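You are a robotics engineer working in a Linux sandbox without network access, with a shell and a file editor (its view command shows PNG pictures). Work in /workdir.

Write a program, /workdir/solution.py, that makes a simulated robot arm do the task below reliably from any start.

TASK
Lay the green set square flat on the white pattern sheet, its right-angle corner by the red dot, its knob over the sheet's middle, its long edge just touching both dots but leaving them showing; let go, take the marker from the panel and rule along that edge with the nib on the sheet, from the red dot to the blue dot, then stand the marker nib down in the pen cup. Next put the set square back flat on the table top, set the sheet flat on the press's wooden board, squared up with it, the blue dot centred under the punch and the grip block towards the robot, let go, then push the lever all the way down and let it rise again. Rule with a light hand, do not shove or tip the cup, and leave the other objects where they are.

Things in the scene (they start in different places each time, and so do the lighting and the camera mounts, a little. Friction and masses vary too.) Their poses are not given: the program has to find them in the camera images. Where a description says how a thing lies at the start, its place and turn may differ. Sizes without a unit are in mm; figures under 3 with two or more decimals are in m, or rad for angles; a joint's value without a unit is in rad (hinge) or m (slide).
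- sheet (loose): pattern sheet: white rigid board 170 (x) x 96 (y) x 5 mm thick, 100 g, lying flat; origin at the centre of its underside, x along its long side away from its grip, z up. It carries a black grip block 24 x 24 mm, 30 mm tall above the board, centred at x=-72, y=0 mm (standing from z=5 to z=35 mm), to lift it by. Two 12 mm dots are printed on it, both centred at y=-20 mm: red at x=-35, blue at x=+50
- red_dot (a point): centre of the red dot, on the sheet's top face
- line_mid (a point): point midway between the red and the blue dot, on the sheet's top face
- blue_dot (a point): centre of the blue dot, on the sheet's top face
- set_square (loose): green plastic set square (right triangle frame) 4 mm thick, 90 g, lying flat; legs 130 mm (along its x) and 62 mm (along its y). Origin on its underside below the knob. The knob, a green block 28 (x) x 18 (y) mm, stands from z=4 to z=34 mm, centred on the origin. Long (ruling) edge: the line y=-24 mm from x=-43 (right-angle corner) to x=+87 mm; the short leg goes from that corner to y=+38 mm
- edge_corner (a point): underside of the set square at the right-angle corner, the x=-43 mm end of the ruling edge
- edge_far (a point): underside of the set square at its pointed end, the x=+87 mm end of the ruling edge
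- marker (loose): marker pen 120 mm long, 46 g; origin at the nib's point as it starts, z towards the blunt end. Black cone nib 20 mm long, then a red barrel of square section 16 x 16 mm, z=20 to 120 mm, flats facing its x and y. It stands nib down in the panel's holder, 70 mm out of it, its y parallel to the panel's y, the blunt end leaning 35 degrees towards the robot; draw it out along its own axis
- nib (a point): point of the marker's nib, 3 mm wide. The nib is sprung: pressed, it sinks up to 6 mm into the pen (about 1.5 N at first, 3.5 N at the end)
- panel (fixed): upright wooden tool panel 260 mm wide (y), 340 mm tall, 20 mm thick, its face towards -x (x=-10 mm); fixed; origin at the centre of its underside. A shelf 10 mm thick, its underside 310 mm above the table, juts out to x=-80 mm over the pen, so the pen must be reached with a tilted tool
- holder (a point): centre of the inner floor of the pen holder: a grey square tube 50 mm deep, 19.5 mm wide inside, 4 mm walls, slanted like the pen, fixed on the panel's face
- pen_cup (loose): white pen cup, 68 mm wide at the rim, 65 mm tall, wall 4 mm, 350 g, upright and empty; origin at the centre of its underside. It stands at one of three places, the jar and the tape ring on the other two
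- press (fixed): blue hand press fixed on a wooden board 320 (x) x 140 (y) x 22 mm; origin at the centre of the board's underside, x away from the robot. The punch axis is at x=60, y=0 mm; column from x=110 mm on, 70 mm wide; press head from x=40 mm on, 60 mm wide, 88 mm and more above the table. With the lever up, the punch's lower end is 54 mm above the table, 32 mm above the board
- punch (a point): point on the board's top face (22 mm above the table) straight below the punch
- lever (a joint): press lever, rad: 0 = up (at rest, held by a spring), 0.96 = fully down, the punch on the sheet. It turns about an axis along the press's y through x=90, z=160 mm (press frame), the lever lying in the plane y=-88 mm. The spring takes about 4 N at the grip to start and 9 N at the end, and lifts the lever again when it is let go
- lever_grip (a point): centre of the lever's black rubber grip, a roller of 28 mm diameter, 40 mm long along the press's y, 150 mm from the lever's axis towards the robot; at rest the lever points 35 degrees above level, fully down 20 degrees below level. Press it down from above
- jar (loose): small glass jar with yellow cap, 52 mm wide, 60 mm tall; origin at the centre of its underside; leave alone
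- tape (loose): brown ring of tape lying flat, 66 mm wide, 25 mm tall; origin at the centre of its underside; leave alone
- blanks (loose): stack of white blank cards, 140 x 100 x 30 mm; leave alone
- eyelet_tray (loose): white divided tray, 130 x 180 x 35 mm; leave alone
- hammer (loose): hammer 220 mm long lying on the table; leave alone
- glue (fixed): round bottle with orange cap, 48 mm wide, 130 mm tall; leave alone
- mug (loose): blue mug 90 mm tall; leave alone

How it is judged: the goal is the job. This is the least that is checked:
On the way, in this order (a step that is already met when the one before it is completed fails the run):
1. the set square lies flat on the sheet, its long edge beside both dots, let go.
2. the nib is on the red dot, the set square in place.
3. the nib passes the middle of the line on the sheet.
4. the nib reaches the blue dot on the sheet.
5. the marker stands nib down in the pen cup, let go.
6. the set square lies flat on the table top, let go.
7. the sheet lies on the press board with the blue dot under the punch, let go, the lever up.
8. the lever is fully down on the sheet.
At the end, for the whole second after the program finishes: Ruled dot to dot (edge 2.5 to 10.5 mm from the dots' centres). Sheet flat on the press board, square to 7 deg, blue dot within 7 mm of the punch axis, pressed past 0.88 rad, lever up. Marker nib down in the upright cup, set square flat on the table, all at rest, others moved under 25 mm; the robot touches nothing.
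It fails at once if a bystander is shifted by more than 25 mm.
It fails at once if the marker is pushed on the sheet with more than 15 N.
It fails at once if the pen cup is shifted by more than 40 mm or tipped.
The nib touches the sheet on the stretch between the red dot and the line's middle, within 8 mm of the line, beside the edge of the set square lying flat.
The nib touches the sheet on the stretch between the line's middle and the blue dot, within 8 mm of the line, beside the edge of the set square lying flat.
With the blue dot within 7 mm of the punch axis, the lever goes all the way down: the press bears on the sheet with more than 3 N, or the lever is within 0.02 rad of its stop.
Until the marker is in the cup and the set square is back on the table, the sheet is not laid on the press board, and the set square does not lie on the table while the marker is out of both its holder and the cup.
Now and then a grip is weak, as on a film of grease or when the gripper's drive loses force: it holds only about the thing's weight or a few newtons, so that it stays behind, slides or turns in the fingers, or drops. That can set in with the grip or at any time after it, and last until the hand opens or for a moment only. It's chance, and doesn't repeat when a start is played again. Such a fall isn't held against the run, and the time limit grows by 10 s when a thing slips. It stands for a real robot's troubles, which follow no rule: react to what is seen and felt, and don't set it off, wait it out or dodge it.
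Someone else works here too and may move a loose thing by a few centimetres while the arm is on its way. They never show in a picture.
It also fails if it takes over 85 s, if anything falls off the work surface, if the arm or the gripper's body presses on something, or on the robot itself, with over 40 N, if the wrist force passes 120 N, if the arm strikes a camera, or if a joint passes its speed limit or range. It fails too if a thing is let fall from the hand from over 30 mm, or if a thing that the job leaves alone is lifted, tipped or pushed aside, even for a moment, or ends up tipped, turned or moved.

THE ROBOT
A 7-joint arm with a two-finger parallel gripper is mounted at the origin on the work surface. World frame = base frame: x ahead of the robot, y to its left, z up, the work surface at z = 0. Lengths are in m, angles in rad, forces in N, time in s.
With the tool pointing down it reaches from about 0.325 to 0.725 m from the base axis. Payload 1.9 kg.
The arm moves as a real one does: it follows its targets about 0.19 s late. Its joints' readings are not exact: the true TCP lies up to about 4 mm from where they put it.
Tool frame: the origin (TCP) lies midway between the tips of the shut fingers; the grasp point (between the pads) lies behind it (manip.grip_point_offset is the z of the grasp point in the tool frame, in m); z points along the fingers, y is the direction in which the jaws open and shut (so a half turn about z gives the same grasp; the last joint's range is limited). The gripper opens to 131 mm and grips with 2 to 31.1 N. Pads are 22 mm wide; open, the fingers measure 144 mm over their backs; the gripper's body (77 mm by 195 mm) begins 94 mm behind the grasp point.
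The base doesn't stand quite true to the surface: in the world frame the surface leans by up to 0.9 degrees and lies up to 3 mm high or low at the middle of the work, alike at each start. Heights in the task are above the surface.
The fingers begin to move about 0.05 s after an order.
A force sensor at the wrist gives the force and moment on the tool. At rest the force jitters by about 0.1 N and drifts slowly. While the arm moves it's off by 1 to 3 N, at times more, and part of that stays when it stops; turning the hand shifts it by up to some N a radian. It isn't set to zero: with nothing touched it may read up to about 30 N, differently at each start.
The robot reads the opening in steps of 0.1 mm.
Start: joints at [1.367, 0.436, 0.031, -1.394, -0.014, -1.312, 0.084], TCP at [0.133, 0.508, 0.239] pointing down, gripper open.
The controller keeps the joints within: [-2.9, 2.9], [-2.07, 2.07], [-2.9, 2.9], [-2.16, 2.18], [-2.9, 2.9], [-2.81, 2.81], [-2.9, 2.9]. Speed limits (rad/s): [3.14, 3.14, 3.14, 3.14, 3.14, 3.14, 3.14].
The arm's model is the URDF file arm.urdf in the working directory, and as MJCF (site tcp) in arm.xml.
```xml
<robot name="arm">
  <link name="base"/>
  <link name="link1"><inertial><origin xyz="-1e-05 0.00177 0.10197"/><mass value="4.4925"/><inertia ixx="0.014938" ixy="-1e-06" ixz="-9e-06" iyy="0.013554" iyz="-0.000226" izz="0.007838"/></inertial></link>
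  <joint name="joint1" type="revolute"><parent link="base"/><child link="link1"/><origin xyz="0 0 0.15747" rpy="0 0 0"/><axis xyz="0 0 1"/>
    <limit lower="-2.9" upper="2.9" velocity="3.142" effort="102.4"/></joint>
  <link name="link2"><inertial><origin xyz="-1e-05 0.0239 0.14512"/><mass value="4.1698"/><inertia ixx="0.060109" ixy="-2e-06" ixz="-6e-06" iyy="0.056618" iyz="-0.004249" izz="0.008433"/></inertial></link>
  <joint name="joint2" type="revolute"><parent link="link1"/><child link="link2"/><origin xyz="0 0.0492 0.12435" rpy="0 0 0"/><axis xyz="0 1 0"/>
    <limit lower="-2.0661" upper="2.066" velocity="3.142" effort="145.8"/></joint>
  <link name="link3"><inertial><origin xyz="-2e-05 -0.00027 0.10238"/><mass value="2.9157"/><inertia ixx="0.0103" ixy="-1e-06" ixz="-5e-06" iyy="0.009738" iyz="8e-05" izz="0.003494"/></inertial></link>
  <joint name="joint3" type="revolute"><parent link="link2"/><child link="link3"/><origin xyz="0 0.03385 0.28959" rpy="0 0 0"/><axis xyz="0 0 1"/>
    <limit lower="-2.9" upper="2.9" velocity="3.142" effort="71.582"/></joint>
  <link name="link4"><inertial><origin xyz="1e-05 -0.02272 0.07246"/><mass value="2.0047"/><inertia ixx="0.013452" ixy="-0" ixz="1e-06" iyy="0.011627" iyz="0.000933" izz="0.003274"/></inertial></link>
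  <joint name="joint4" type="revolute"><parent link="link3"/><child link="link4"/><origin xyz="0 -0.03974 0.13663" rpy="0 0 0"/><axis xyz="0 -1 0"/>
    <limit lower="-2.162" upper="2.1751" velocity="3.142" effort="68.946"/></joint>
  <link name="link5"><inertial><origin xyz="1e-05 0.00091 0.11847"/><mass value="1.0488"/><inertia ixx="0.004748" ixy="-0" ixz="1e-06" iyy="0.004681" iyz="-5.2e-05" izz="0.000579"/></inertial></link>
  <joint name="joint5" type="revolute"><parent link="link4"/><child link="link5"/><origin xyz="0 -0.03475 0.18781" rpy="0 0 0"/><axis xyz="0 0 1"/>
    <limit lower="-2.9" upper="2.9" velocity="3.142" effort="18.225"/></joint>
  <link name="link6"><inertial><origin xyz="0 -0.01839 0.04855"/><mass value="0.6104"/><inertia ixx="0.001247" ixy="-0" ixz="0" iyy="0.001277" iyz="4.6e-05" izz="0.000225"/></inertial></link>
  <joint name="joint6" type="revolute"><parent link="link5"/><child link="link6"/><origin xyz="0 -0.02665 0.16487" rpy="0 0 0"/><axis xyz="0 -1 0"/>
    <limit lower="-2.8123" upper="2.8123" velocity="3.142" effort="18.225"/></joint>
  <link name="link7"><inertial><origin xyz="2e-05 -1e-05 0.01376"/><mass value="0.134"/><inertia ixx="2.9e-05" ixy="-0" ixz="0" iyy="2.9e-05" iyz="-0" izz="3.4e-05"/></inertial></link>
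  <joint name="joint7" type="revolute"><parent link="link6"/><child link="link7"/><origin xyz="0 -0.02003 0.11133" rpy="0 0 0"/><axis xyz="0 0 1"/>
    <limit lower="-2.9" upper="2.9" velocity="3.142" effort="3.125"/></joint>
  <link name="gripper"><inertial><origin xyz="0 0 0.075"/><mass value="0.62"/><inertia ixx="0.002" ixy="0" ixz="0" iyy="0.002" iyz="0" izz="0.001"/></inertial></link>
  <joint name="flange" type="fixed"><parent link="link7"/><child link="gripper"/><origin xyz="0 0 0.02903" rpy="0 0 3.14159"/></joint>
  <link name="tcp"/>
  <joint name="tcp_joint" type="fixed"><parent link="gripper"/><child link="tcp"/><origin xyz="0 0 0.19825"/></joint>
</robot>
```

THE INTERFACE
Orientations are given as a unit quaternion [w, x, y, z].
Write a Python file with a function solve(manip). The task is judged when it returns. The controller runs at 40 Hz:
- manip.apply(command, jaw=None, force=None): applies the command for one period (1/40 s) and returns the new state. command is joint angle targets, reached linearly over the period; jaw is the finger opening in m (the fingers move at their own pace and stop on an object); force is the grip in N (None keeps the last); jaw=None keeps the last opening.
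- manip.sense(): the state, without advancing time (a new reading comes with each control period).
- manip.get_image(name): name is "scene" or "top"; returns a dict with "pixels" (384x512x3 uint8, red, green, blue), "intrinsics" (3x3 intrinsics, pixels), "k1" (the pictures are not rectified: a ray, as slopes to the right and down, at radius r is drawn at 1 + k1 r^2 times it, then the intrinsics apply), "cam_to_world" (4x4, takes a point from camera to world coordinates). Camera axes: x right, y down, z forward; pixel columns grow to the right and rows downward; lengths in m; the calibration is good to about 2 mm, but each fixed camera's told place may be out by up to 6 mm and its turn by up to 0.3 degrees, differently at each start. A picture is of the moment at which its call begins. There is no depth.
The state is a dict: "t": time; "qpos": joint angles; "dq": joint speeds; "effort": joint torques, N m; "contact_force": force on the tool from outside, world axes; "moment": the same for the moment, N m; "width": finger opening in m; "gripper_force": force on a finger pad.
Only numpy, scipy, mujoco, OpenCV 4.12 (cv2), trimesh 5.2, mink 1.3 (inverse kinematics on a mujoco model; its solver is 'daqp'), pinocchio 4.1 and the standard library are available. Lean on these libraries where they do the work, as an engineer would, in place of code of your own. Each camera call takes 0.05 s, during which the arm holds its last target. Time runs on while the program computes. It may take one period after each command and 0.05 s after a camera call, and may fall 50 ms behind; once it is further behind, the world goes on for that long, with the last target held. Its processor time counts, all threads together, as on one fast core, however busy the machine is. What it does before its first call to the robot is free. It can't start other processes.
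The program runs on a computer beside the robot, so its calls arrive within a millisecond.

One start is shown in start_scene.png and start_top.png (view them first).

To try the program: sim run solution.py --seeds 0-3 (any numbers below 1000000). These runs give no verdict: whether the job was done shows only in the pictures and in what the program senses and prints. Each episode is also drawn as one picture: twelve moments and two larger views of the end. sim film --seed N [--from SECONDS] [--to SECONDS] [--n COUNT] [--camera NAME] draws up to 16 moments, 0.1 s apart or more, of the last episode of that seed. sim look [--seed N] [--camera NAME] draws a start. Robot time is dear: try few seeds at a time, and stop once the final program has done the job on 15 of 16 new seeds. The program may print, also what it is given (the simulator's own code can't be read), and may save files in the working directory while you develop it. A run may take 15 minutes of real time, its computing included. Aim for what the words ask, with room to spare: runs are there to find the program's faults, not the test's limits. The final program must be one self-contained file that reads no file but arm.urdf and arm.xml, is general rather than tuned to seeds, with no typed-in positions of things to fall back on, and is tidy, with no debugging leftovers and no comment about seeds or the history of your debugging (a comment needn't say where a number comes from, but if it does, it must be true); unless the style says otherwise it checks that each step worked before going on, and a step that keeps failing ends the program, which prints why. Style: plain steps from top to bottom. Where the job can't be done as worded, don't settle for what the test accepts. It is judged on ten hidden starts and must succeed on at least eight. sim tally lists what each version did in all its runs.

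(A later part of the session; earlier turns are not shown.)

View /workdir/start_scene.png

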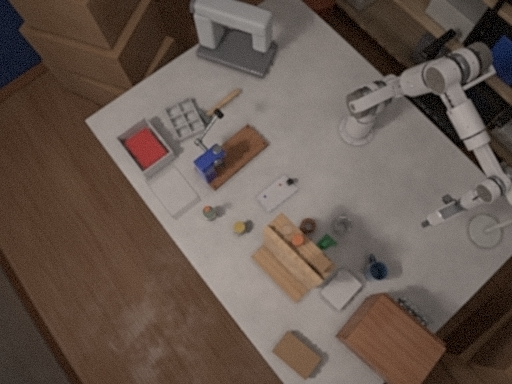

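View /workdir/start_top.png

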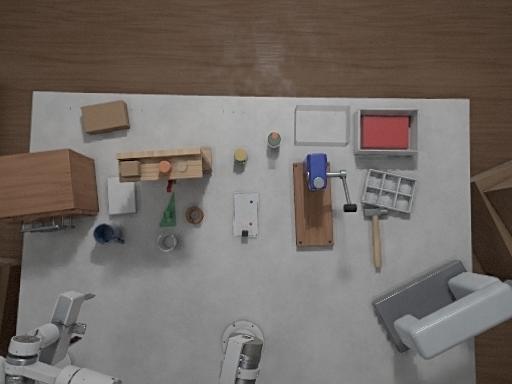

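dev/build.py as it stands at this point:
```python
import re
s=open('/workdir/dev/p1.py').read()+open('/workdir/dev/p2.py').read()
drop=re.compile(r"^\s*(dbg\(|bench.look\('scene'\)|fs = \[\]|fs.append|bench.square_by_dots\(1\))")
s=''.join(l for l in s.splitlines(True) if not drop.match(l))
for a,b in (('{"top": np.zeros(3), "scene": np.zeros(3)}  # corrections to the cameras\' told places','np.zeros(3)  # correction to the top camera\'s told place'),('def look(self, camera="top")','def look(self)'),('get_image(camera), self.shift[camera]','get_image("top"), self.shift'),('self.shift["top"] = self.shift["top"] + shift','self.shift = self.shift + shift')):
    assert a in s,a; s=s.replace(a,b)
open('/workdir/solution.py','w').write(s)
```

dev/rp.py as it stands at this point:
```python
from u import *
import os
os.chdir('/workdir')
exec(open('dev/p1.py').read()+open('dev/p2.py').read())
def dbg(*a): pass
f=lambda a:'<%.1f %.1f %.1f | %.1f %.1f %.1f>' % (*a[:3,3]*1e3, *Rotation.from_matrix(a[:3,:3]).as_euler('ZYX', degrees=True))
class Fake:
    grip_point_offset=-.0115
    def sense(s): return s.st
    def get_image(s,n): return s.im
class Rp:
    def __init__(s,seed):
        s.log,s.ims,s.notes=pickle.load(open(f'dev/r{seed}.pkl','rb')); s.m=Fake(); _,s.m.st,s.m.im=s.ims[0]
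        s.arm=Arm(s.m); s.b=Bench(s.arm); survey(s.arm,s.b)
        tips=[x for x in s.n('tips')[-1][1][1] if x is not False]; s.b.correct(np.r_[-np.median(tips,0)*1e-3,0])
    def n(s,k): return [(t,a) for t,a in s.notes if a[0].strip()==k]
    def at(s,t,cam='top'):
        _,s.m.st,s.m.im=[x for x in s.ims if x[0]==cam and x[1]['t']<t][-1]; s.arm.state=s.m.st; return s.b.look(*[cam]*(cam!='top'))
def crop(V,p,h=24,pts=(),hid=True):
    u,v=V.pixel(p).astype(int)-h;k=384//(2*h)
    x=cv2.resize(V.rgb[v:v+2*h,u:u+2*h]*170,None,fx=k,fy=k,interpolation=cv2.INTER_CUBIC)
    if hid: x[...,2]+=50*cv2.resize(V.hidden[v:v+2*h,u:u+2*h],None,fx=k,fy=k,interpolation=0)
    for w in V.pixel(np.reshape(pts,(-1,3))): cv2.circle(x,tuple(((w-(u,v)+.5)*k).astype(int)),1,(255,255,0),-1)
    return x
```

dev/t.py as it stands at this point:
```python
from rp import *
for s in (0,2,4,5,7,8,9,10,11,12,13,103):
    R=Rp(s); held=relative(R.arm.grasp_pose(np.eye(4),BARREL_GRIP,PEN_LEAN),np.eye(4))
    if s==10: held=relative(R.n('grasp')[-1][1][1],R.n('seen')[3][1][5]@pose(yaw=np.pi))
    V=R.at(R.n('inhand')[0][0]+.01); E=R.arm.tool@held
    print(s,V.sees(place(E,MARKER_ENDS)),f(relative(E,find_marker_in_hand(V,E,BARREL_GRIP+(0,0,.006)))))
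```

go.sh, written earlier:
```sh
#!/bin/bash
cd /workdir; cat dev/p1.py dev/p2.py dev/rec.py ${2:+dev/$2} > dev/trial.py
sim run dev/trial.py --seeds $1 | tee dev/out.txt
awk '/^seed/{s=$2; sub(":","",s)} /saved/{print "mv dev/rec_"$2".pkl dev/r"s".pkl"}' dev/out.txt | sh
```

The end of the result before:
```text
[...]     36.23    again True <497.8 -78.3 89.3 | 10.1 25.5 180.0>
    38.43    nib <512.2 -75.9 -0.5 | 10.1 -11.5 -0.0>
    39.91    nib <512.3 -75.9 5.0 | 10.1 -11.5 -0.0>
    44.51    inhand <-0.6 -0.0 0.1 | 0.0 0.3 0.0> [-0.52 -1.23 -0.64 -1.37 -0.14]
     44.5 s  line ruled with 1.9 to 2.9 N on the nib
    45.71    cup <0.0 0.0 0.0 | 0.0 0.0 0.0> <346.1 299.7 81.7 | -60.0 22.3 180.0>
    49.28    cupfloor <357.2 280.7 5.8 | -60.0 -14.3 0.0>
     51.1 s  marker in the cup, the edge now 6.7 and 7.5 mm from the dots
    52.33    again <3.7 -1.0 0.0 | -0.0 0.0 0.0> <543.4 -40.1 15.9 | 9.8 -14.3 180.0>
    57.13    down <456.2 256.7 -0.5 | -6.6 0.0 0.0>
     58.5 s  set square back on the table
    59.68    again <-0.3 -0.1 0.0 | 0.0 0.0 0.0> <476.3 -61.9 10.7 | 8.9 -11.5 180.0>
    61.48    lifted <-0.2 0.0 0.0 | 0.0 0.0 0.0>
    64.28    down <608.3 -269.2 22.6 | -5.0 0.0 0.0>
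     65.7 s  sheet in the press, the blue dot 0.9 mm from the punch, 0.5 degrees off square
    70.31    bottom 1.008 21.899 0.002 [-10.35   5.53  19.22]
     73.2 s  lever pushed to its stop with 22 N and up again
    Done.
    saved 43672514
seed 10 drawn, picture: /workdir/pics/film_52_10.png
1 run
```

```bash
cd /workdir && (cd dev && python3 build.py) && python3 -m py_compile solution.py && grep -n -i "dbg\|seed\|scene\|pickle\|open(\"" solution.py; awk 'length>120' solution.py | wc -l; python3 -m pyflakes solution.py 2>&1 | head; md5sum solution.py; sim run solution.py --seeds 200-203
```

```text
0
6486bb2e34579cbe13eb764ecb3b96a8  solution.py
seed 200: ran (62.08 s, 0.06 s of it while the program computed)
  peaks (forces smoothed over 0.04 s; joint_speed as a share of its limit): {'wrist_N': 24.0, 'joint_speed': 0.67}
  printed:
      0.0 s  found everything
      3.1 s  camera matched to the arm, it was 8.5 mm out
     12.4 s  lay_square_on_sheet failed: the set square's edge does not touch both dots
     20.4 s  set square laid, its edge 8.0 and 5.8 mm from the dots
     24.3 s  marker in hand
     33.6 s  line ruled with 1.8 to 2.5 N on the nib
     39.6 s  marker in the cup, the edge now 8.1 and 5.6 mm from the dots
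     47.2 s  set square back on the table
     54.2 s  sheet in the press, the blue dot 2.2 mm from the punch, 0.4 degrees off square
     60.7 s  lever pushed to its stop with 23 N and up again
    Done.
seed 201: ran (53.24 s, 0.07 s of it while the program computed)
  peaks (forces smoothed over 0.04 s; joint_speed as a share of its limit): {'wrist_N': 22.58, 'joint_speed': 0.64}
  printed:
      0.0 s  found everything
      2.9 s  camera matched to the arm, it was 5.5 mm out
     10.5 s  set square laid, its edge 5.0 and 6.6 mm from the dots
     14.6 s  marker in hand
     23.8 s  line ruled with 1.4 to 2.8 N on the nib
     30.2 s  marker in the cup, the edge now 5.1 and 6.5 mm from the dots
     37.2 s  set square back on the table
     44.4 s  sheet in the press, the blue dot 1.2 mm from the punch, 0.1 degrees off square
     51.9 s  lever pushed to its stop with 22 N and up again
    Done.
seed 202: ran (54.92 s, 0.07 s of it while the program computed)
  peaks (forces smoothed over 0.04 s; joint_speed as a share of its limit): {'wrist_N': 23.31, 'joint_speed': 0.62}
  printed:
      0.0 s  found everything
      3.0 s  camera matched to the arm, it was 1.6 mm out
     12.5 s  set square laid, its edge 8.3 and 7.2 mm from the dots
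     16.5 s  marker in hand
     25.8 s  line ruled with 1.3 to 2.5 N on the nib
     31.8 s  marker in the cup, the edge now 8.2 and 7.2 mm from the dots
     39.3 s  set square back on the table
     46.4 s  sheet in the press, the blue dot 2.4 mm from the punch, 0.4 degrees off square
     53.6 s  lever pushed to its stop with 22 N and up again
    Done.
seed 203: ran (63.73 s, 0.13 s of it while the program computed)
  peaks (forces smoothed over 0.04 s; joint_speed as a share of its limit): {'wrist_N': 22.9, 'joint_speed': 0.84}; upsets: ['set_square was moved 23 mm at 4.0 s']
  printed:
      0.0 s  found everything
      2.9 s  camera matched to the arm, it was 10.5 mm out
      4.5 s  lay_square_on_sheet failed: it has been moved
     12.8 s  set square laid, its edge 5.2 and 6.8 mm from the dots
     16.8 s  marker in hand
     26.1 s  line ruled with 1.7 to 2.6 N on the nib
     31.9 s  marker in the cup, the edge now 5.1 and 6.8 mm from the dots
     39.9 s  set square back on the table
     43.9 s  lay_sheet_in_press failed: the hand met something on its way
     55.0 s  sheet in the press, the blue dot 0.9 mm from the punch, 0.5 degrees off square
     62.4 s  lever pushed to its stop with 22 N and up again
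    Done.
seed 200 drawn, picture: /workdir/pics/film_56_200.png
seed 201 drawn, picture: /workdir/pics/film_56_201.png
seed 202 drawn, picture: /workdir/pics/film_56_202.png
seed 203 drawn, picture: /workdir/pics/film_56_203.png
4 run
```

```bash
cd /workdir && sim film --seed 203 --from 42.4 --to 48 --n 12 --camera top; ls -t pics | head -1 | xargs -I{} cp pics/{} dev/o.png
```

View /workdir/dev/o.png

View /workdir/pics/film_56_200.png

```text
picture: /workdir/pics/part_4_203.png
```

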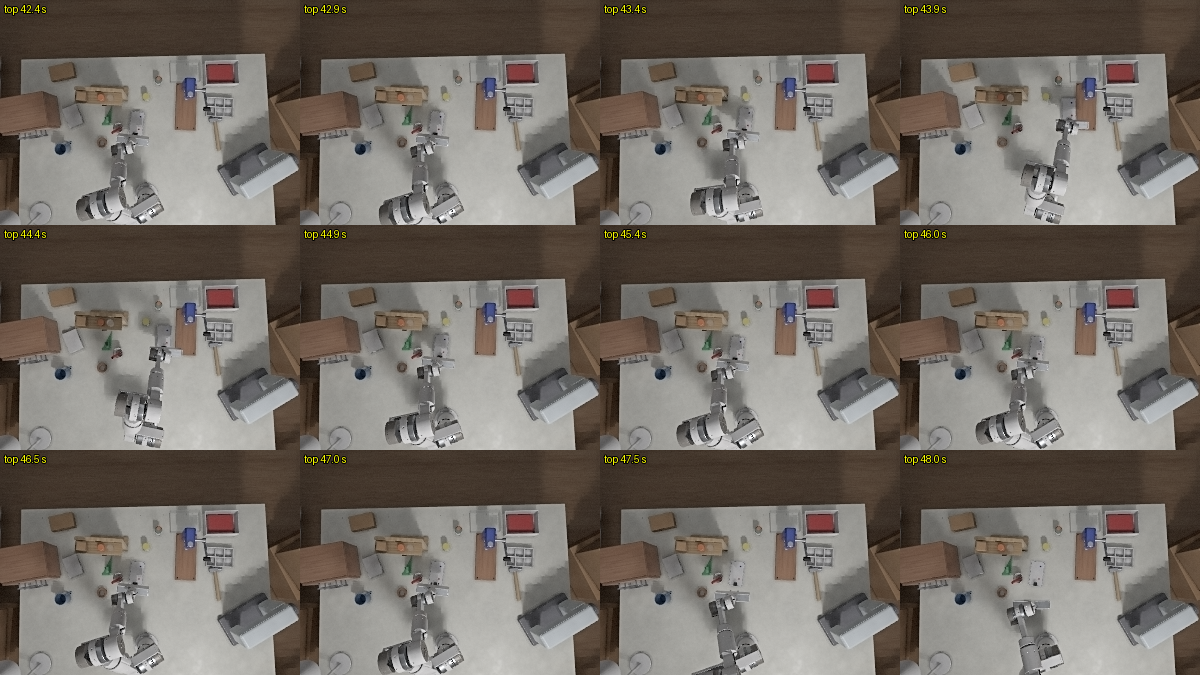

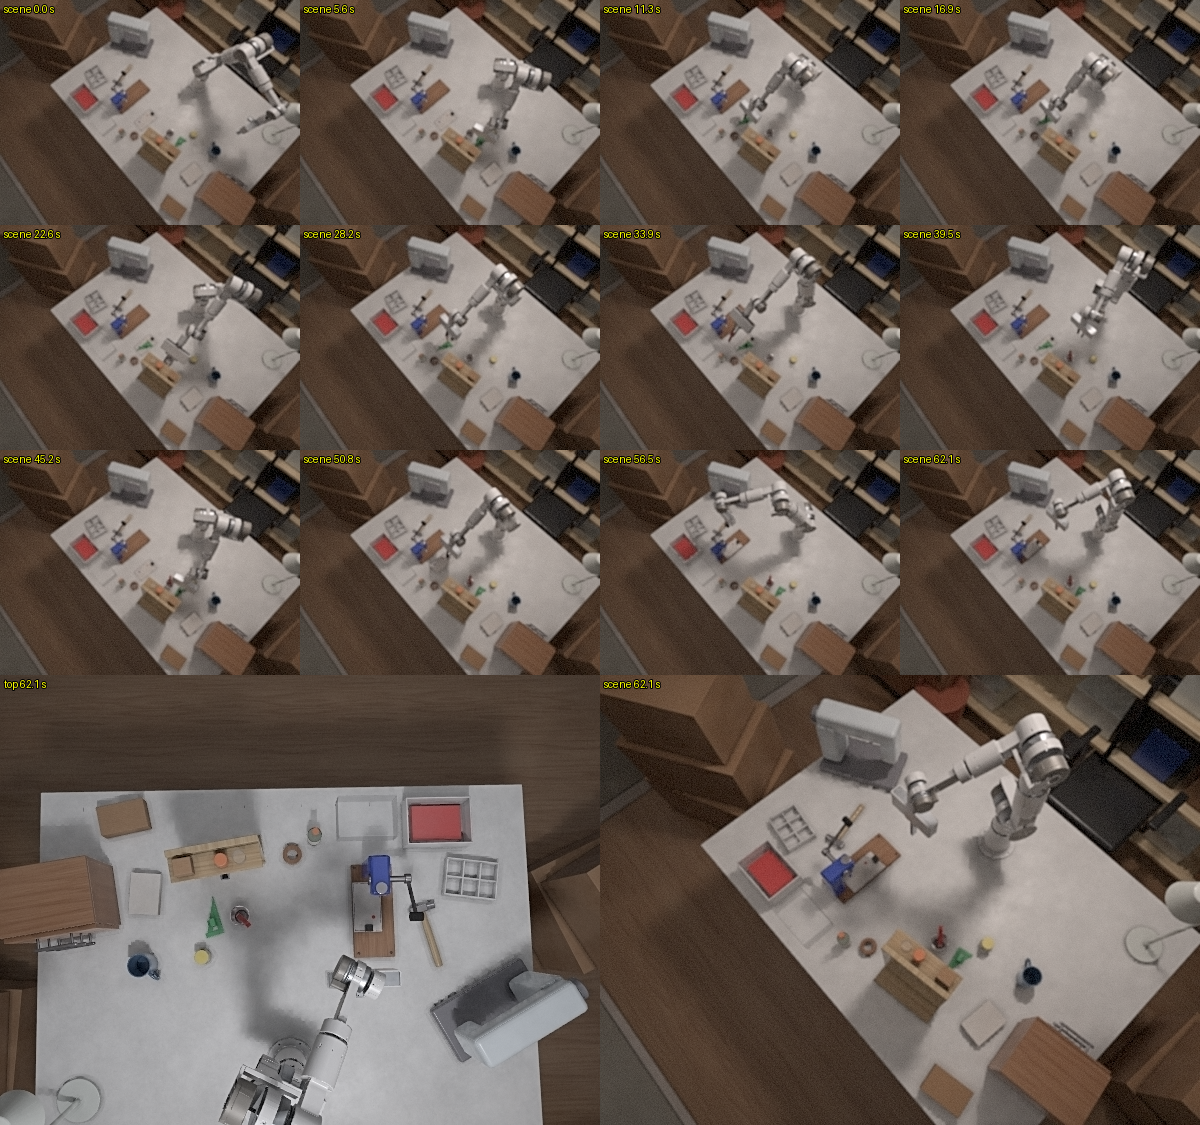

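```bash
cd /workdir && sim run solution.py --seeds 204-207
```

```text
seed 204: ran (52.76 s, 0.06 s of it while the program computed)
  peaks (forces smoothed over 0.04 s; joint_speed as a share of its limit): {'wrist_N': 23.74, 'joint_speed': 0.65}
  printed:
      0.0 s  found everything
      2.5 s  camera matched to the arm, it was 4.5 mm out
     11.4 s  set square laid, its edge 6.8 and 6.6 mm from the dots
     15.5 s  marker in hand
     24.1 s  line ruled with 1.6 to 2.5 N on the nib
     30.3 s  marker in the cup, the edge now 6.6 and 6.6 mm from the dots
     37.7 s  set square back on the table
     44.6 s  sheet in the press, the blue dot 1.7 mm from the punch, 0.0 degrees off square
     51.4 s  lever pushed to its stop with 23 N and up again
    Done.
seed 205: ran (54.33 s, 0.05 s of it while the program computed)
  peaks (forces smoothed over 0.04 s; joint_speed as a share of its limit): {'wrist_N': 22.87, 'joint_speed': 0.64}; upsets: ['set_square was moved 21 mm at 1.3 s']
  printed:
      0.0 s  found everything
      2.4 s  match_camera_to_arm failed: the set square is not seen lying flat where it should be
      5.5 s  camera matched to the arm, it was 4.3 mm out
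     12.8 s  set square laid, its edge 4.9 and 6.2 mm from the dots
     17.1 s  marker in hand
     25.8 s  line ruled with 1.5 to 2.4 N on the nib
     31.8 s  marker in the cup, the edge now 4.8 and 6.3 mm from the dots
     39.1 s  set square back on the table
     46.1 s  sheet in the press, the blue dot 1.7 mm from the punch, 0.1 degrees off square
     53.0 s  lever pushed to its stop with 22 N and up again
    Done.
seed 206: ran (65.23 s)
  peaks (forces smoothed over 0.04 s; joint_speed as a share of its limit): {'wrist_N': 22.09, 'joint_speed': 0.68}; upsets: ['set_square was moved 22 mm at 4.2 s']
  printed:
      0.0 s  found everything
      3.0 s  camera matched to the arm, it was 5.0 mm out
      4.7 s  lay_square_on_sheet failed: it has been moved
      8.7 s  lay_square_on_sheet failed: the grip is too weak to carry the set square
      8.8 s  on putting it back, it slipped out of the fingers
     18.6 s  set square laid, its edge 5.6 and 7.7 mm from the dots
     22.4 s  marker in hand
     31.2 s  line ruled with 1.8 to 2.9 N on the nib
     38.0 s  marker in the cup, the edge now 6.2 and 7.3 mm from the dots
     40.8 s  return_square_to_table failed: the grip is too weak to carry the set square
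     41.0 s  on putting it back, it slipped out of the fingers
     49.3 s  set square back on the table
     56.5 s  sheet in the press, the blue dot 2.4 mm from the punch, 0.2 degrees off square
     63.9 s  lever pushed to its stop with 21 N and up again
    Done.
seed 207: ran (29.96 s, 0.06 s of it while the program computed)
  peaks (forces smoothed over 0.04 s; joint_speed as a share of its limit): {'wrist_N': 12.04, 'joint_speed': 0.64}; upsets: ['set_square was moved 16 mm at 1.3 s']
  printed:
      0.0 s  found everything
      3.0 s  camera matched to the arm, it was 9.5 mm out
     11.9 s  set square laid, its edge 4.8 and 6.6 mm from the dots
     15.9 s  marker in hand
     17.7 s  rule_line failed: there is no room for the hand over the sheet
     20.4 s  rule_line failed: there is no room for the hand over the sheet
     23.2 s  rule_line failed: there is no room for the hand over the sheet
     25.9 s  rule_line failed: there is no room for the hand over the sheet
     28.6 s  rule_line failed: there is no room for the hand over the sheet
    Stopped: rule_line failed 5 times, last because there is no room for the hand over the sheet.
seed 204 drawn, picture: /workdir/pics/film_60_204.png
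seed 205 drawn, picture: /workdir/pics/film_60_205.png
seed 206 drawn, picture: /workdir/pics/film_60_206.png
seed 207 drawn, picture: /workdir/pics/film_60_207.png
4 run
```

View /workdir/pics/film_60_207.png

```bash
cd /workdir/dev; cat kin.py; cat > x4.py <<'E'
_att=attempt
def attempt(step,arm,bench):
    if step is lay_square_on_sheet: raise GaveUp('capture only')
    _att(step,arm,bench)
E
./go.sh 207 x4.py | cut -c1-220
```

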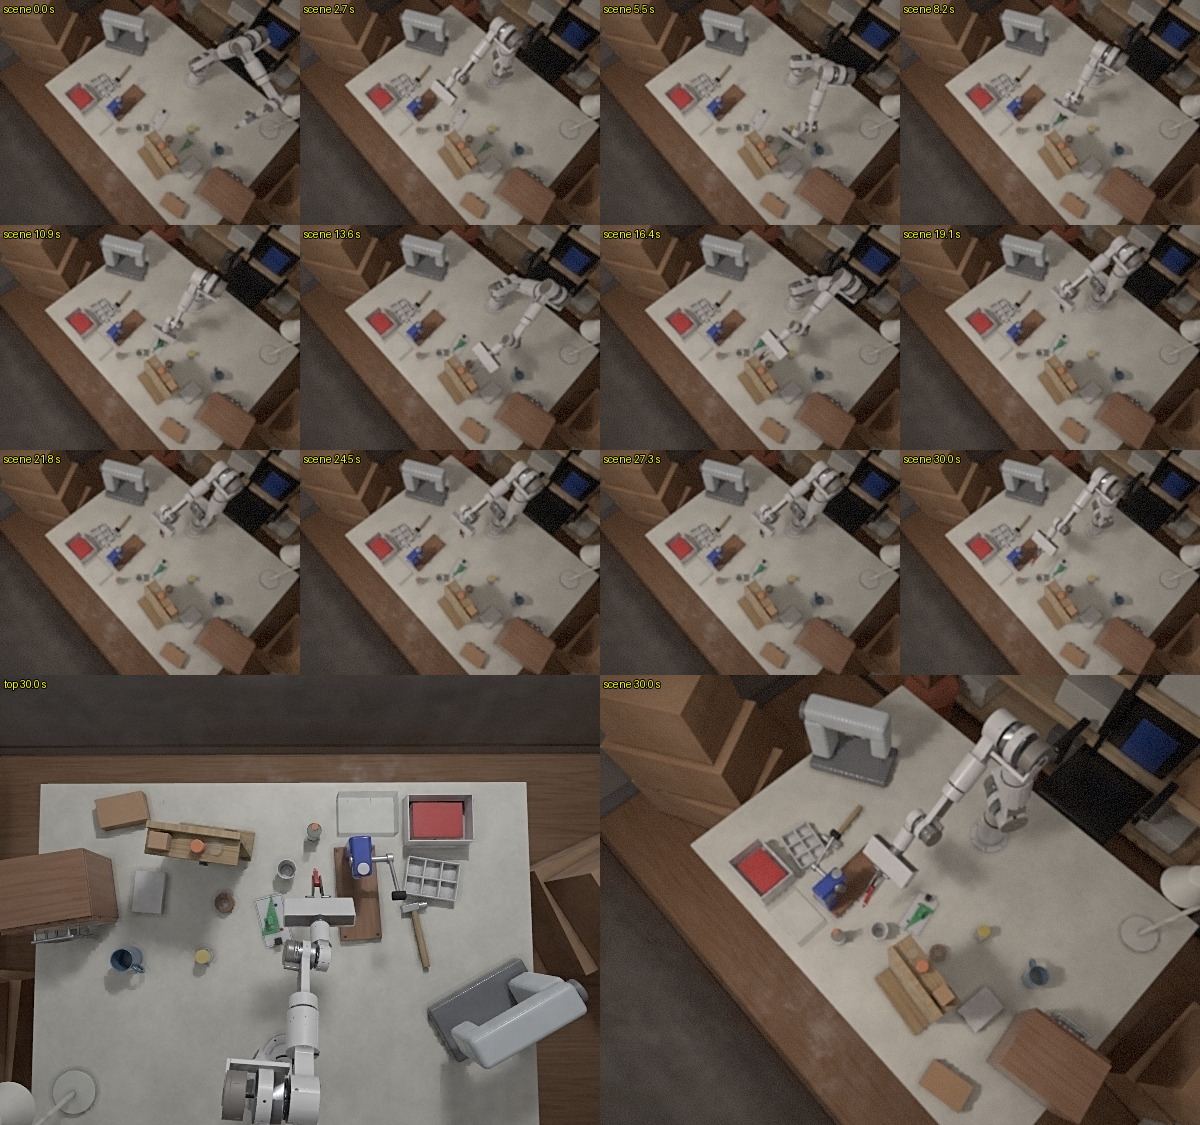

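```text
# offline planner test: perfect arm, oracle perception
import sys,os,time,collections
os.environ['OMP_NUM_THREADS']='1';os.environ['OPENBLAS_NUM_THREADS']='1'
os.chdir('/workdir')
exec(open('dev/p1.py').read()+open('dev/p2.py').read())
import traceback
def dbg(*a): pass
f=lambda a:'<%.0f %.0f %.0f | %.0f %.0f %.0f>' % (*a[:3,3]*1e3, *Rotation.from_matrix(a[:3,:3]).as_euler('ZYX', degrees=True))
class M:
    grip_point_offset=-.0115
    def __init__(s): s.q=np.array([1.367,.436,.031,-1.394,-.014,-1.312,.084]);s.t=0;s.w=.13;s.f=np.zeros(3);s.slow=0
    def sense(s): return dict(t=s.t,qpos=s.q,contact_force=s.f,width=s.w,gripper_force=30)
    def apply(s,q,jaw=None,force=None):
        s.q=q;s.t+=.025
        if jaw is not None: s.w=max(jaw,s.obj)
        return s.sense()
    obj=0
g0=Arm.grip
def grip(s,t,w,p): s.manip.obj=w; g0(s,t,w,p); s.manip.obj=0
Arm.grip=grip
def td(s,rest,force,o): s.move(rest); return -2.
Arm.touch_down=td
class V:
    camera=pose(.41,-.03,1.6)
    def sees(s,p): return np.zeros(1,bool)
Bench.look=lambda s,*a:V()
Bench.update=lambda s,v:None
follow_square=lambda v,g:g
follow_dots=lambda v,g:g
find_cup=lambda v,p,l:l
find_marker_in_hand=lambda v,e,p:e
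def leaning(cup,heading,lean=.57):
    nib = CUP_RIM - 2 * MM - 8 * MM / np.cos(lean) - (CUP_HEIGHT - CUP_FLOOR) * np.tan(lean)
    return cup @ pose(yaw=heading) @ pose(nib, 0, CUP_FLOOR, pitch=lean)
p0=put_marker_in_cup
def put_marker_in_cup(arm,b):
    p0(arm,b); b.marker=leaning(b.cup,np.arctan2(b.marker[1,2],b.marker[0,2])+R.normal()*.5)
def layout(seed):
    global R
    R=np.random.default_rng(seed);U=R.uniform
    arm=Arm(M());b=Bench(arm)
    while 1:
        b.panel=pose(U(.64,.71),U(.2,.305),0,U(-.19,.14));b.press=pose(U(.515,.605),U(-.295,-.195),0,U(-.12,.12))
        b.sheet=pose(U(.465,.56),U(-.075,.05),0,U(-.25,.25));b.square=b.square_home=pose(U(.43,.56),U(.25,.36),0,U(-.4,.4))
        P=[pose(U(.3,.38),U(.22,.34)),pose(U(.44,.56),U(.11,.2)),pose(U(.63,.71),U(-.03,.07))];k=R.permutation(3)
        b.cup=P[k[0]];bx=lambda h,r=30:box((-r,r),(-r,r),(0,h))
        b.bystanders=[(P[k[1]],bx(60)),(P[k[2]],bx(60)),(pose(U(.73,.78),U(-.11,-.08)),bx(130)),(pose(U(.33,.4),U(.5,.57)),bx(90,55))]
        b.marker=b.panel@pose(-.103,0,.21,pitch=-MARKER_LEAN)@pose(z=-.12)
        ring=place(b.cup,box((-34,0,34),(-34,0,34),(10,)))
        if distance(place(b.square,SQUARE_POINTS),b.obstacles('square'))>8e-3 and distance(place(b.sheet,SHEET_POINTS),b.obstacles('sheet'))>.015 and distance(ring,b.obstacles('cup'))>.01: break
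    spots=[pose(x,y,.2,pitch=-SHOW_LEAN)@DOWN for x in (.59,.62) for y in np.arange(-.16,.13,.02)];spots=[spots[i] for i in R.permutation(len(spots))]
    b.show_pose=choose(spots,lambda T:arm.clearance([T,T@pose(z=.07)],b.obstacles()),'show')
    return arm,b
def run(a):
    seed,mode=a;arm,b=layout(seed);t0=time.process_time()
    try:
        arm.travel(b.show_pose,b.obstacles())
        lay_square_on_sheet(arm,b);take_marker(arm,b)
        if mode=='cup': b.stand_back(); b.strokes=5
        if mode=='fall':
            arm.held=None;b.stand_back()
            while 1:
                m=pose(R.uniform(.42,.68),R.uniform(-.15,.35),.008,R.uniform(-3.14,3.14),np.pi/2)@pose(z=-.06)
                if distance(place(m,box((0,),(0,),range(0,121,20))),b.obstacles()+[(b.sheet,SHEET_POINTS)])>.012: break
            b.marker=m;b.marker_place='table'
        rule_line(arm,b);stand_marker_in_cup(arm,b);return_square_to_table(arm,b);lay_sheet_in_press(arm,b)
        try: work_lever(arm,b)
        except Failed as e:
            if 'lever took' not in str(e): raise
        b.stand_back()
    except (Failed,GaveUp) as e:
        e2=e.__cause__ or e
        return seed,'/'.join(x.name for x in traceback.extract_tb(e2.__traceback__)[1:-1]),'cup'+f(b.cup)+' panel'+f(b.panel)+' sheet'+f(b.sheet)+' at'+f(arm.goal)+' mk'+f(b.marker@pose(z=.12,pitch=-1.57))
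    return seed,'ok',arm.manip.t
def attempt(step,arm,b): return step(arm,b)
if __name__=='__main__':
    import multiprocessing as mp
    res=mp.Pool(4).map(run,[(i,sys.argv[1]) for i in range(int(sys.argv[2]))])
    for r in [r for r in res if r[1]!='ok'][:25]: print(*r)
    print(collections.Counter(r[1] for r in res),np.percentile([r[2] for r in res if r[1]=='ok'],[0,50,100]))
seed 207: ran (4.38 s)
  peaks (forces smoothed over 0.04 s; joint_speed as a share of its limit): {'wrist_N': 1.17, 'joint_speed': 0.55}; upsets: ['set_square was moved 16 mm at 1.2 s']
  printed:
    0.00 == survey
    0.10    seen <456.3 38.8 0.0 | 13.8 0.0 0.0> <449.9 334.2 0.0 | 10.9 0.0 0.0> <630.0 -8.0 0.0 | 0.0 0.0 0.0> holder <667.3 247.7 111.7 | -8.7 -35.0 0.0> 5
      0.0 s  found everything
    0.10 == match_camera_to_arm
    3.02 tips [array([-9.5,  0.9]), array([-9.5,  1.2]), array([-9. ,  0.9]), array([-9.5,  0.6]), array([-9.5,  0.7])] <590.0 -100.0 200.0 | 0.0 -43.0 180.0>
      3.0 s  camera matched to the arm, it was 9.5 mm out
    Stopped: capture only.
    saved 43236065
seed 207 drawn, picture: /workdir/pics/film_61_207.png
1 run
```

```bash
cd /workdir/dev; cat > t.py <<'E'
from rp import *
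R=Rp(207); b,arm=R.b,R.arm; R.at(3.1); arm.command=np.array(arm.state['qpos']); print(arm.command)
b.marker_place='hand'; b.square=b.sheet@SQUARE_ON_SHEET@pose(y=-.0008,yaw=.021)
print([f(T)+str(c.max(0)) for T,c in b.bystanders])
for tilt in (0,-.1,.1):
  arm.held=relative(arm.grasp_pose(np.eye(4),BARREL_GRIP,PEN_LEAN+tilt),np.eye(4)); arm.held_points=MARKER_AXIS
  along,apart=b.dots_from_edge(); nibs=list(zip(along+(-1*MM,1.5*MM),RULING_EDGE-(NIB_FROM_EDGE+apart)/2))
  slant=np.clip(PEN_LEAN-pen_lean(arm),-.25,.3)
  for ch in (0,.1,.2,-.1,.3):
    for x,y in nibs:
        T=shifted(b.square@pose(x,y,pitch=ch-slant)@np.linalg.inv(arm.held),z=-.008)
        print(tilt,ch,f(T),round(arm.clearance([T],b.obstacles())*1e3,1),arm.inverse(T,arm.command,14).round(2), round(arm.clearance([T],b.obstacles('sheet','square'))*1e3,1))
E
python3 t.py; cd ..; sim film --help | head -20
```

```text
[-0.573   0.2062  0.4707 -2.1269  0.0874 -0.0868 -0.2322]
['<401.2 -451.9 0.0 | 0.0 0.0 0.0>[0.028 0.028 0.06 ]', '<527.2 202.9 0.0 | 0.0 0.0 0.0>[0.033 0.033 0.025]', '<347.5 272.6 0.0 | 0.0 0.0 0.0>[0.028 0.028 0.06 ]', '<769.5 -100.3 0.0 | 0.0 0.0 0.0>[0.028 0.028 0.13 ]', '<337.8 513.2 0.0 | 0.0 0.0 0.0>[0.055 0.055 0.09 ]']
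0 0 <437.8 10.6 79.7 | 15.0 -11.5 180.0> 25.2 [ 0.03  0.33  0.07 -2.11  0.02 -0.5  -0.19] 151.1
0 0 <522.5 32.5 79.7 | 15.0 -11.5 180.0> 42.2 [ 0.08  0.48  0.05 -1.85  0.01 -0.61 -0.15] 69.4
0 0.1 <445.8 12.8 79.1 | 15.0 -5.7 180.0> 25.4 [ 0.08  0.4   0.03 -1.98  0.   -0.66 -0.16] 144.7
0 0.1 <530.5 34.6 79.1 | 15.0 -5.7 180.0> 43.9 [ 0.11  0.56  0.03 -1.71 -0.   -0.77 -0.13] 61.2
0 0.2 <453.6 14.9 77.6 | 15.0 0.0 180.0> 24.5 [ 0.11  0.48  0.02 -1.86 -0.01 -0.81 -0.14] 136.4
0 0.2 <538.4 36.7 77.6 | 15.0 0.0 180.0> 43.9 [ 0.13  0.63  0.01 -1.57 -0.01 -0.94 -0.12] 53.1
0 -0.1 <429.8 8.5 79.5 | 15.0 -17.2 180.0> 21.6 [ 0.2   0.34 -0.17 -2.14  0.33 -0.39 -0.5 ] 156.4
0 -0.1 <514.5 30.3 79.5 | 15.0 -17.2 180.0> 38.8 [ 0.03  0.42  0.09 -1.99  0.02 -0.43 -0.18] 77.6
0 0.3 <461.3 16.9 75.4 | 15.0 5.7 180.0> 22.4 [ 0.13  0.56  0.   -1.73 -0.02 -0.95 -0.12] 97.8
0 0.3 <546.0 38.8 75.4 | 15.0 5.7 180.0> 33.1 [ 0.14  0.72  0.01 -1.42 -0.02 -1.1  -0.11] 33.1
-0.1 0 <428.8 8.2 79.3 | 15.0 -11.5 180.0> 21.6 [ 0.03  0.32  0.06 -2.13  0.03 -0.49 -0.2 ] 156.4
-0.1 0 <513.5 30.0 79.3 | 15.0 -11.5 180.0> 38.8 [ 0.08  0.47  0.05 -1.88  0.01 -0.59 -0.15] 78.1
-0.1 0.1 <436.7 10.3 79.6 | 15.0 -5.7 180.0> 25.2 [ 0.07  0.38  0.04 -2.01  0.   -0.65 -0.16] 151.2
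-0.1 0.1 <521.4 32.2 79.6 | 15.0 -5.7 180.0> 42.2 [ 0.11  0.54  0.03 -1.74 -0.   -0.76 -0.13] 70.0
-0.1 0.2 <444.7 12.5 79.0 | 15.0 0.0 180.0> 25.4 [ 0.1   0.46  0.02 -1.88 -0.01 -0.8  -0.14] 145.3
-0.1 0.2 <529.4 34.3 79.0 | 15.0 0.0 180.0> 43.9 [ 0.13  0.61  0.01 -1.6  -0.01 -0.93 -0.12] 61.9
-0.1 -0.1 <420.9 6.1 78.1 | 15.0 -17.2 180.0> 18.0 [ 0.26  0.35 -0.25 -2.14  0.41 -0.39 -0.59] 161.6
-0.1 -0.1 <505.6 27.9 78.1 | 15.0 -17.2 180.0> 35.5 [ 0.03  0.41  0.09 -2.02  0.03 -0.42 -0.18] 86.1
-0.1 0.3 <452.5 14.6 77.7 | 15.0 5.7 180.0> 24.5 [ 0.12  0.54  0.   -1.75 -0.02 -0.95 -0.12] 106.8
-0.1 0.3 <537.3 36.4 77.7 | 15.0 5.7 180.0> 40.0 [ 0.14  0.7   0.01 -1.45 -0.02 -1.09 -0.11] 40.0
0.1 0 <446.9 13.1 79.3 | 15.0 -11.5 180.0> 25.4 [ 0.03  0.35  0.07 -2.08  0.02 -0.51 -0.19] 143.9
0.1 0 <531.6 34.9 79.3 | 15.0 -11.5 180.0> 43.9 [ 0.09  0.5   0.05 -1.82  0.01 -0.62 -0.15] 60.6
0.1 0.1 <454.8 15.2 77.7 | 15.0 -5.7 180.0> 24.5 [ 0.08  0.42  0.03 -1.96  0.   -0.67 -0.16] 135.6
0.1 0.1 <539.5 37.0 77.7 | 15.0 -5.7 180.0> 43.9 [ 0.11  0.57  0.03 -1.68 -0.   -0.79 -0.13] 52.4
0.1 0.2 <462.4 17.2 75.3 | 15.0 0.0 180.0> 22.4 [ 0.11  0.5   0.02 -1.83 -0.01 -0.81 -0.13] 127.3
0.1 0.2 <547.2 39.1 75.3 | 15.0 0.0 180.0> 43.9 [ 0.13  0.65  0.01 -1.54 -0.01 -0.95 -0.11] 44.4
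0.1 -0.1 <438.9 10.9 80.0 | 15.0 -17.2 180.0> 25.2 [ 0.14  0.34 -0.09 -2.14  0.25 -0.38 -0.42] 151.1
0.1 -0.1 <523.6 32.8 80.0 | 15.0 -17.2 180.0> 42.2 [ 0.04  0.44  0.08 -1.96  0.02 -0.45 -0.17] 69.0
0.1 0.3 <469.9 19.2 72.1 | 15.0 5.7 180.0> 20.9 [ 0.13  0.58  0.   -1.7  -0.02 -0.96 -0.12] 88.7
0.1 0.3 <554.6 41.1 72.1 | 15.0 5.7 180.0> 26.1 [ 0.15  0.74  0.01 -1.39 -0.02 -1.11 -0.1 ] 26.1
usage: sim film [-h] [--seed SEED] [--from START] [--to STOP] [--n N]
                [--camera CAMERA]

options:
  -h, --help       show this help message and exit
  --seed SEED
  --from START
  --to STOP
  --n N
  --camera CAMERA
```

```bash
cd /workdir/dev; cat > x4.py <<'E'
def draw_line(arm,bench):
    dbg('state',arm.command,arm.held,bench.square,bench.sheet,*[T for T,c in bench.bystanders],[c.max(0) for T,c in bench.bystanders]); raise GaveUp('capture only')
E
./go.sh 207 x4.py | cut -c1-900
```

```text
seed 207: ran (19.0 s)
  peaks (forces smoothed over 0.04 s; joint_speed as a share of its limit): {'wrist_N': 11.89, 'joint_speed': 0.64}; upsets: ['set_square was moved 16 mm at 1.2 s']
  printed:
    0.00 == survey
    0.10    seen <456.3 38.8 0.0 | 13.8 0.0 0.0> <449.9 334.2 0.0 | 10.9 0.0 0.0> <630.0 -8.0 0.0 | 0.0 0.0 0.0> holder <667.3 247.7 111.7 | -8.7 -35.0 0.0> 5
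      0.0 s  found everything
    0.10 == match_camera_to_arm
    3.02 tips [array([-9.5,  0.9]), array([-9.5,  1.2]), array([-9. ,  0.9]), array([-9.5,  0.6]), array([-9.5,  0.7])] <590.0 -100.0 200.0 | 0.0 -43.0 180.0>
      3.0 s  camera matched to the arm, it was 9.5 mm out
    3.08 == lay_square_on_sheet
    4.88    again <2.7 -0.4 0.0 | -0.0 0.0 0.0> <478.5 335.6 10.9 | 11.1 -14.3 180.0>
    9.30    misplaced [ 0.28 -1.12 -0.  ]
    10.55    down <463.1 49.2 5.6 | 13.8 0.0 0.0>
    11.93    seen <465.8 38.0 0.0 | 13.8 0.0 0.0> <465.1 48.0 5.0 | 14.6 0.0 0.0> <639.5 -8.9 0.0 | 0.0 0.0 0.0> holder <676.8 246.8 111.7 | -8.7 -35.0 0.0> 6
    11.93    dots [-37.11  47.89] [5.38 6.59]
     11.9 s  set square laid, its edge 5.4 and 6.6 mm from the dots
    11.93 == take_marker
    11.93    grasp <631.4 255.4 180.8 | -8.7 -46.5 180.0> <-102.1 -0.8 210.0 | 0.0 -35.0 0.0>
    15.80    give [0. 0. 0.]
     15.8 s  marker in hand
    15.80 == rule_line
    17.70    inhand <4.1 -0.0 -1.2 | -0.0 -1.8 -0.0> [3.85 4.14 4.09 4.83 3.81]
    17.70    dots [-37.11  47.89] [5.38 6.59]
    17.70 state [-0.56  0.2   0.47 -2.14  0.08 -0.08 -0.22] <-14.9 -0.0 82.6 | 0.0 -9.7 -180.0> <464.7 49.6 5.0 | 14.6 0.0 0.0> <465.4 39.6 -0.0 | 13.8 0.0 0.0> <401.2 -450.2 -0.0 | 0.0 0.0 0.0> <526.2 204.5 -0.0 | 0.0 0.0 0.0> <347.1 274.1 -0.0 | 0.0 0.0 0.0> <769.4 -98.7 -0.0 | 0.0 0.0 0.0> <337.4 515.0 -0.0 | 0.0 0.0 0.0> <469.8 42.7 -0.0 | 0.0 0.0 0.0> [array([0.03, 0.03, 0.06]), array([0.03, 0.03, 0.03]), array([0.03, 0.03, 0.06]), array([0.03, 0.03, 0.13]), array([0.06, 0.06, 0.09]), array([0.06, 0.06, 0.09])]
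    Stopped: capture only.
    saved 43236065
seed 207 drawn, picture: /workdir/pics/film_62_207.png
1 run
```

```bash
cd /workdir/dev; cat > t.py <<'E'
from rp import *
for s in (0,2,4,5,7,8,9,10,11,12,13,103,207):
    R=Rp(s); first=R.b.bystanders; print(s,[(int(T[0,3]*1e3),int(T[1,3]*1e3),int(c.max(0)[2]*1e3)) for T,c in first])
    for t,a in R.n('seen'):
        V=R.at(t+.01); R.b.sheet=a[1]
        L=R.b.locate_bystanders(V) or R.b.bystanders if hasattr(R.b,'locate_bystanders') else find_bystanders(V)
        for T,c in L:
            if min(gap(T,U,ORIGIN) for U,_ in first)>.03: print('   extra',round(t,1),f(T),c.max(0)[2],f(relative(R.b.press,T)))
        if t<15:
          w=V.tint(View.WARM)
          print('   blue blobs',[(p.mean(0)[:2].round(2).tolist(),len(p),round(float(V.sample(V.tint(View.GREEN),p).mean()/-V.sample(w,p).mean()),2)) for p in V.blobs((w<-.12)&(V.hidden==0),.06,100,900)])
E
python3 t.py
```

```text
0 [(699, 19, 25), (484, 126, 60), (769, -101, 130)]
   blue blobs []
   blue blobs [([0.53, -0.05], 215, 1.78)]
   extra 46.2 <637.6 -175.4 0.0 | 0.0 0.0 0.0> 0.025 <125.9 54.6 0.0 | -6.1 0.0 0.0>
   extra 53.0 <637.8 -175.5 0.0 | 0.0 0.0 0.0> 0.025 <126.1 54.5 0.0 | -6.1 0.0 0.0>
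2 [(412, -471, 60), (340, 291, 25), (538, 184, 60), (769, -101, 130), (335, 516, 90)]
   blue blobs [([0.34, 0.52], 495, 0.15)]
   blue blobs [([0.33, 0.52], 501, 0.16)]
   extra 49.6 <667.0 -223.2 0.0 | 0.0 0.0 0.0> 0.025 <125.1 54.4 0.0 | -6.5 0.0 0.0>
   extra 57.3 <667.0 -223.1 0.0 | 0.0 0.0 0.0> 0.025 <125.1 54.4 0.0 | -6.5 0.0 0.0>
4 [(496, 148, 25), (353, 304, 60), (769, -102, 130), (360, 522, 90)]
   blue blobs [([0.36, 0.53], 419, 0.16)]
   blue blobs [([0.36, 0.53], 453, 0.17)]
   blue blobs [([0.36, 0.53], 457, 0.17), ([0.57, -0.0], 106, 2.02)]
   extra 60.8 <725.9 -235.9 0.0 | 0.0 0.0 0.0> 0.025 <123.4 52.4 0.0 | 6.3 0.0 0.0>
   extra 68.7 <724.8 -235.6 0.0 | 0.0 0.0 0.0> 0.025 <122.3 52.5 0.0 | 6.3 0.0 0.0>
5 [(401, -445, 60), (494, 124, 25), (674, 22, 60), (767, -101, 130), (329, 479, 90)]
   blue blobs [([0.33, 0.48], 469, 0.13)]
   blue blobs [([0.33, 0.48], 485, 0.12)]
   extra 73.3 <719.2 -213.3 0.0 | 0.0 0.0 0.0> 0.025 <124.4 54.9 0.0 | 3.7 0.0 0.0>
   extra 81.1 <718.8 -213.3 0.0 | 0.0 0.0 0.0> 0.025 <124.0 55.0 0.0 | 3.7 0.0 0.0>
7 [(398, -467, 60), (338, 231, 25), (530, 168, 60), (770, -99, 130), (324, 537, 90)]
   blue blobs [([0.32, 0.54], 529, 0.12)]
   blue blobs [([0.32, 0.54], 511, 0.11), ([0.57, -0.01], 102, 1.78)]
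   extra 49.2 <663.3 -154.6 0.0 | 0.0 0.0 0.0> 0.025 <126.8 54.7 0.0 | 4.2 0.0 0.0>
   extra 56.3 <663.5 -154.5 0.0 | 0.0 0.0 0.0> 0.025 <127.1 54.8 0.0 | 4.2 0.0 0.0>
8 [(649, -15, 25), (498, 194, 60), (768, -101, 130), (360, 535, 90)]
   blue blobs [([0.36, 0.54], 511, 0.12)]
   blue blobs [([0.36, 0.54], 511, 0.13)]
   blue blobs [([0.36, 0.54], 500, 0.15), ([0.5, -0.06], 133, 2.02)]
   extra 53.2 <665.2 -215.5 0.0 | 0.0 0.0 0.0> 0.025 <124.6 51.7 0.0 | -3.8 0.0 0.0>
   extra 60.6 <665.1 -215.5 0.0 | 0.0 0.0 0.0> 0.025 <124.5 51.7 0.0 | -3.8 0.0 0.0>
9 [(408, -477, 60), (521, 126, 25), (340, 258, 60), (769, -100, 130), (343, 485, 90)]
   blue blobs [([0.34, 0.49], 456, 0.07)]
   blue blobs [([0.34, 0.49], 508, 0.09), ([0.45, 0.26], 161, 2.07)]
   blue blobs [([0.34, 0.49], 510, 0.08), ([0.47, -0.01], 258, 1.57)]
   extra 52.4 <674.4 -228.4 0.0 | 0.0 0.0 0.0> 0.025 <126.7 54.5 0.0 | -2.9 0.0 0.0>
   extra 60.0 <674.3 -228.3 0.0 | 0.0 0.0 0.0> 0.025 <126.6 54.5 0.0 | -2.9 0.0 0.0>
10 [(713, 0, 25), (508, 158, 60), (767, -99, 130), (333, 491, 90)]
   blue blobs [([0.33, 0.5], 313, 0.02)]
   blue blobs [([0.33, 0.49], 351, 0.02)]
   extra 65.7 <724.1 -245.6 0.0 | 0.0 0.0 0.0> 0.025 <123.5 53.0 0.0 | 5.0 0.0 0.0>
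   extra 73.2 <723.9 -245.5 0.0 | 0.0 0.0 0.0> 0.025 <123.3 53.0 0.0 | 5.0 0.0 0.0>
11 [(516, 197, 25), (371, 265, 60), (767, -100, 130), (347, 487, 90)]
   blue blobs [([0.35, 0.49], 493, 0.12)]
   blue blobs [([0.35, 0.49], 530, 0.15), ([0.57, 0.03], 182, 1.81)]
   extra 62.8 <723.8 -225.5 0.0 | 0.0 0.0 0.0> 0.025 <122.6 54.0 0.0 | 6.7 0.0 0.0>
   extra 63.3 <723.7 -225.5 0.0 | 0.0 0.0 0.0> 0.025 <122.5 54.0 0.0 | 6.7 0.0 0.0>
   extra 69.7 <724.5 -226.0 0.0 | 0.0 0.0 0.0> 0.025 <123.4 53.6 0.0 | 6.7 0.0 0.0>
   extra 77.5 <724.8 -226.0 0.0 | 0.0 0.0 0.0> 0.025 <123.6 53.6 0.0 | 6.7 0.0 0.0>
12 [(713, 35, 25), (320, 319, 60), (767, -101, 130), (344, 522, 90)]
   blue blobs [([0.34, 0.53], 560, 0.14)]
   blue blobs [([0.34, 0.53], 582, 0.15)]
   extra 51.4 <667.1 -158.3 0.0 | 0.0 0.0 0.0> 0.025 <125.7 53.7 0.0 | 4.8 0.0 0.0>
   extra 58.5 <666.7 -157.8 0.0 | 0.0 0.0 0.0> 0.025 <125.2 54.1 0.0 | 4.8 0.0 0.0>
13 [(501, 168, 25), (710, -33, 60), (768, -101, 130), (343, 496, 90)]
   blue blobs [([0.34, 0.5], 378, 0.06)]
   blue blobs [([0.34, 0.5], 396, 0.04)]
   extra 50.5 <722.0 -212.0 0.0 | 0.0 0.0 0.0> 0.025 <124.9 54.4 0.0 | 3.5 0.0 0.0>
   extra 57.7 <722.4 -211.7 0.0 | 0.0 0.0 0.0> 0.025 <125.2 54.7 0.0 | 3.5 0.0 0.0>
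103 [(393, -465, 60), (515, 155, 25), (714, 23, 60), (769, -100, 130), (377, 475, 90)]
   blue blobs [([0.38, 0.48], 467, 0.15), ([0.41, 0.22], 173, 2.11)]
   blue blobs [([0.38, 0.48], 545, 0.15), ([0.41, 0.2], 220, 1.9)]
   extra 65.0 <645.3 -221.6 0.0 | 0.0 0.0 0.0> 0.025 <124.5 53.0 0.0 | -5.0 0.0 0.0>
   extra 71.8 <645.8 -221.9 0.0 | 0.0 0.0 0.0> 0.025 <124.9 52.7 0.0 | -5.0 0.0 0.0>
207 [(401, -451, 60), (527, 202, 25), (347, 272, 60), (769, -100, 130), (337, 513, 90)]
   blue blobs [([0.34, 0.52], 529, 0.14)]
   extra 11.9 <470.2 41.1 0.0 | 0.0 0.0 0.0> 0.09 <-71.4 295.5 0.0 | -3.6 0.0 0.0>
   blue blobs [([0.34, 0.52], 533, 0.13), ([0.47, 0.04], 215, 1.72)]
```

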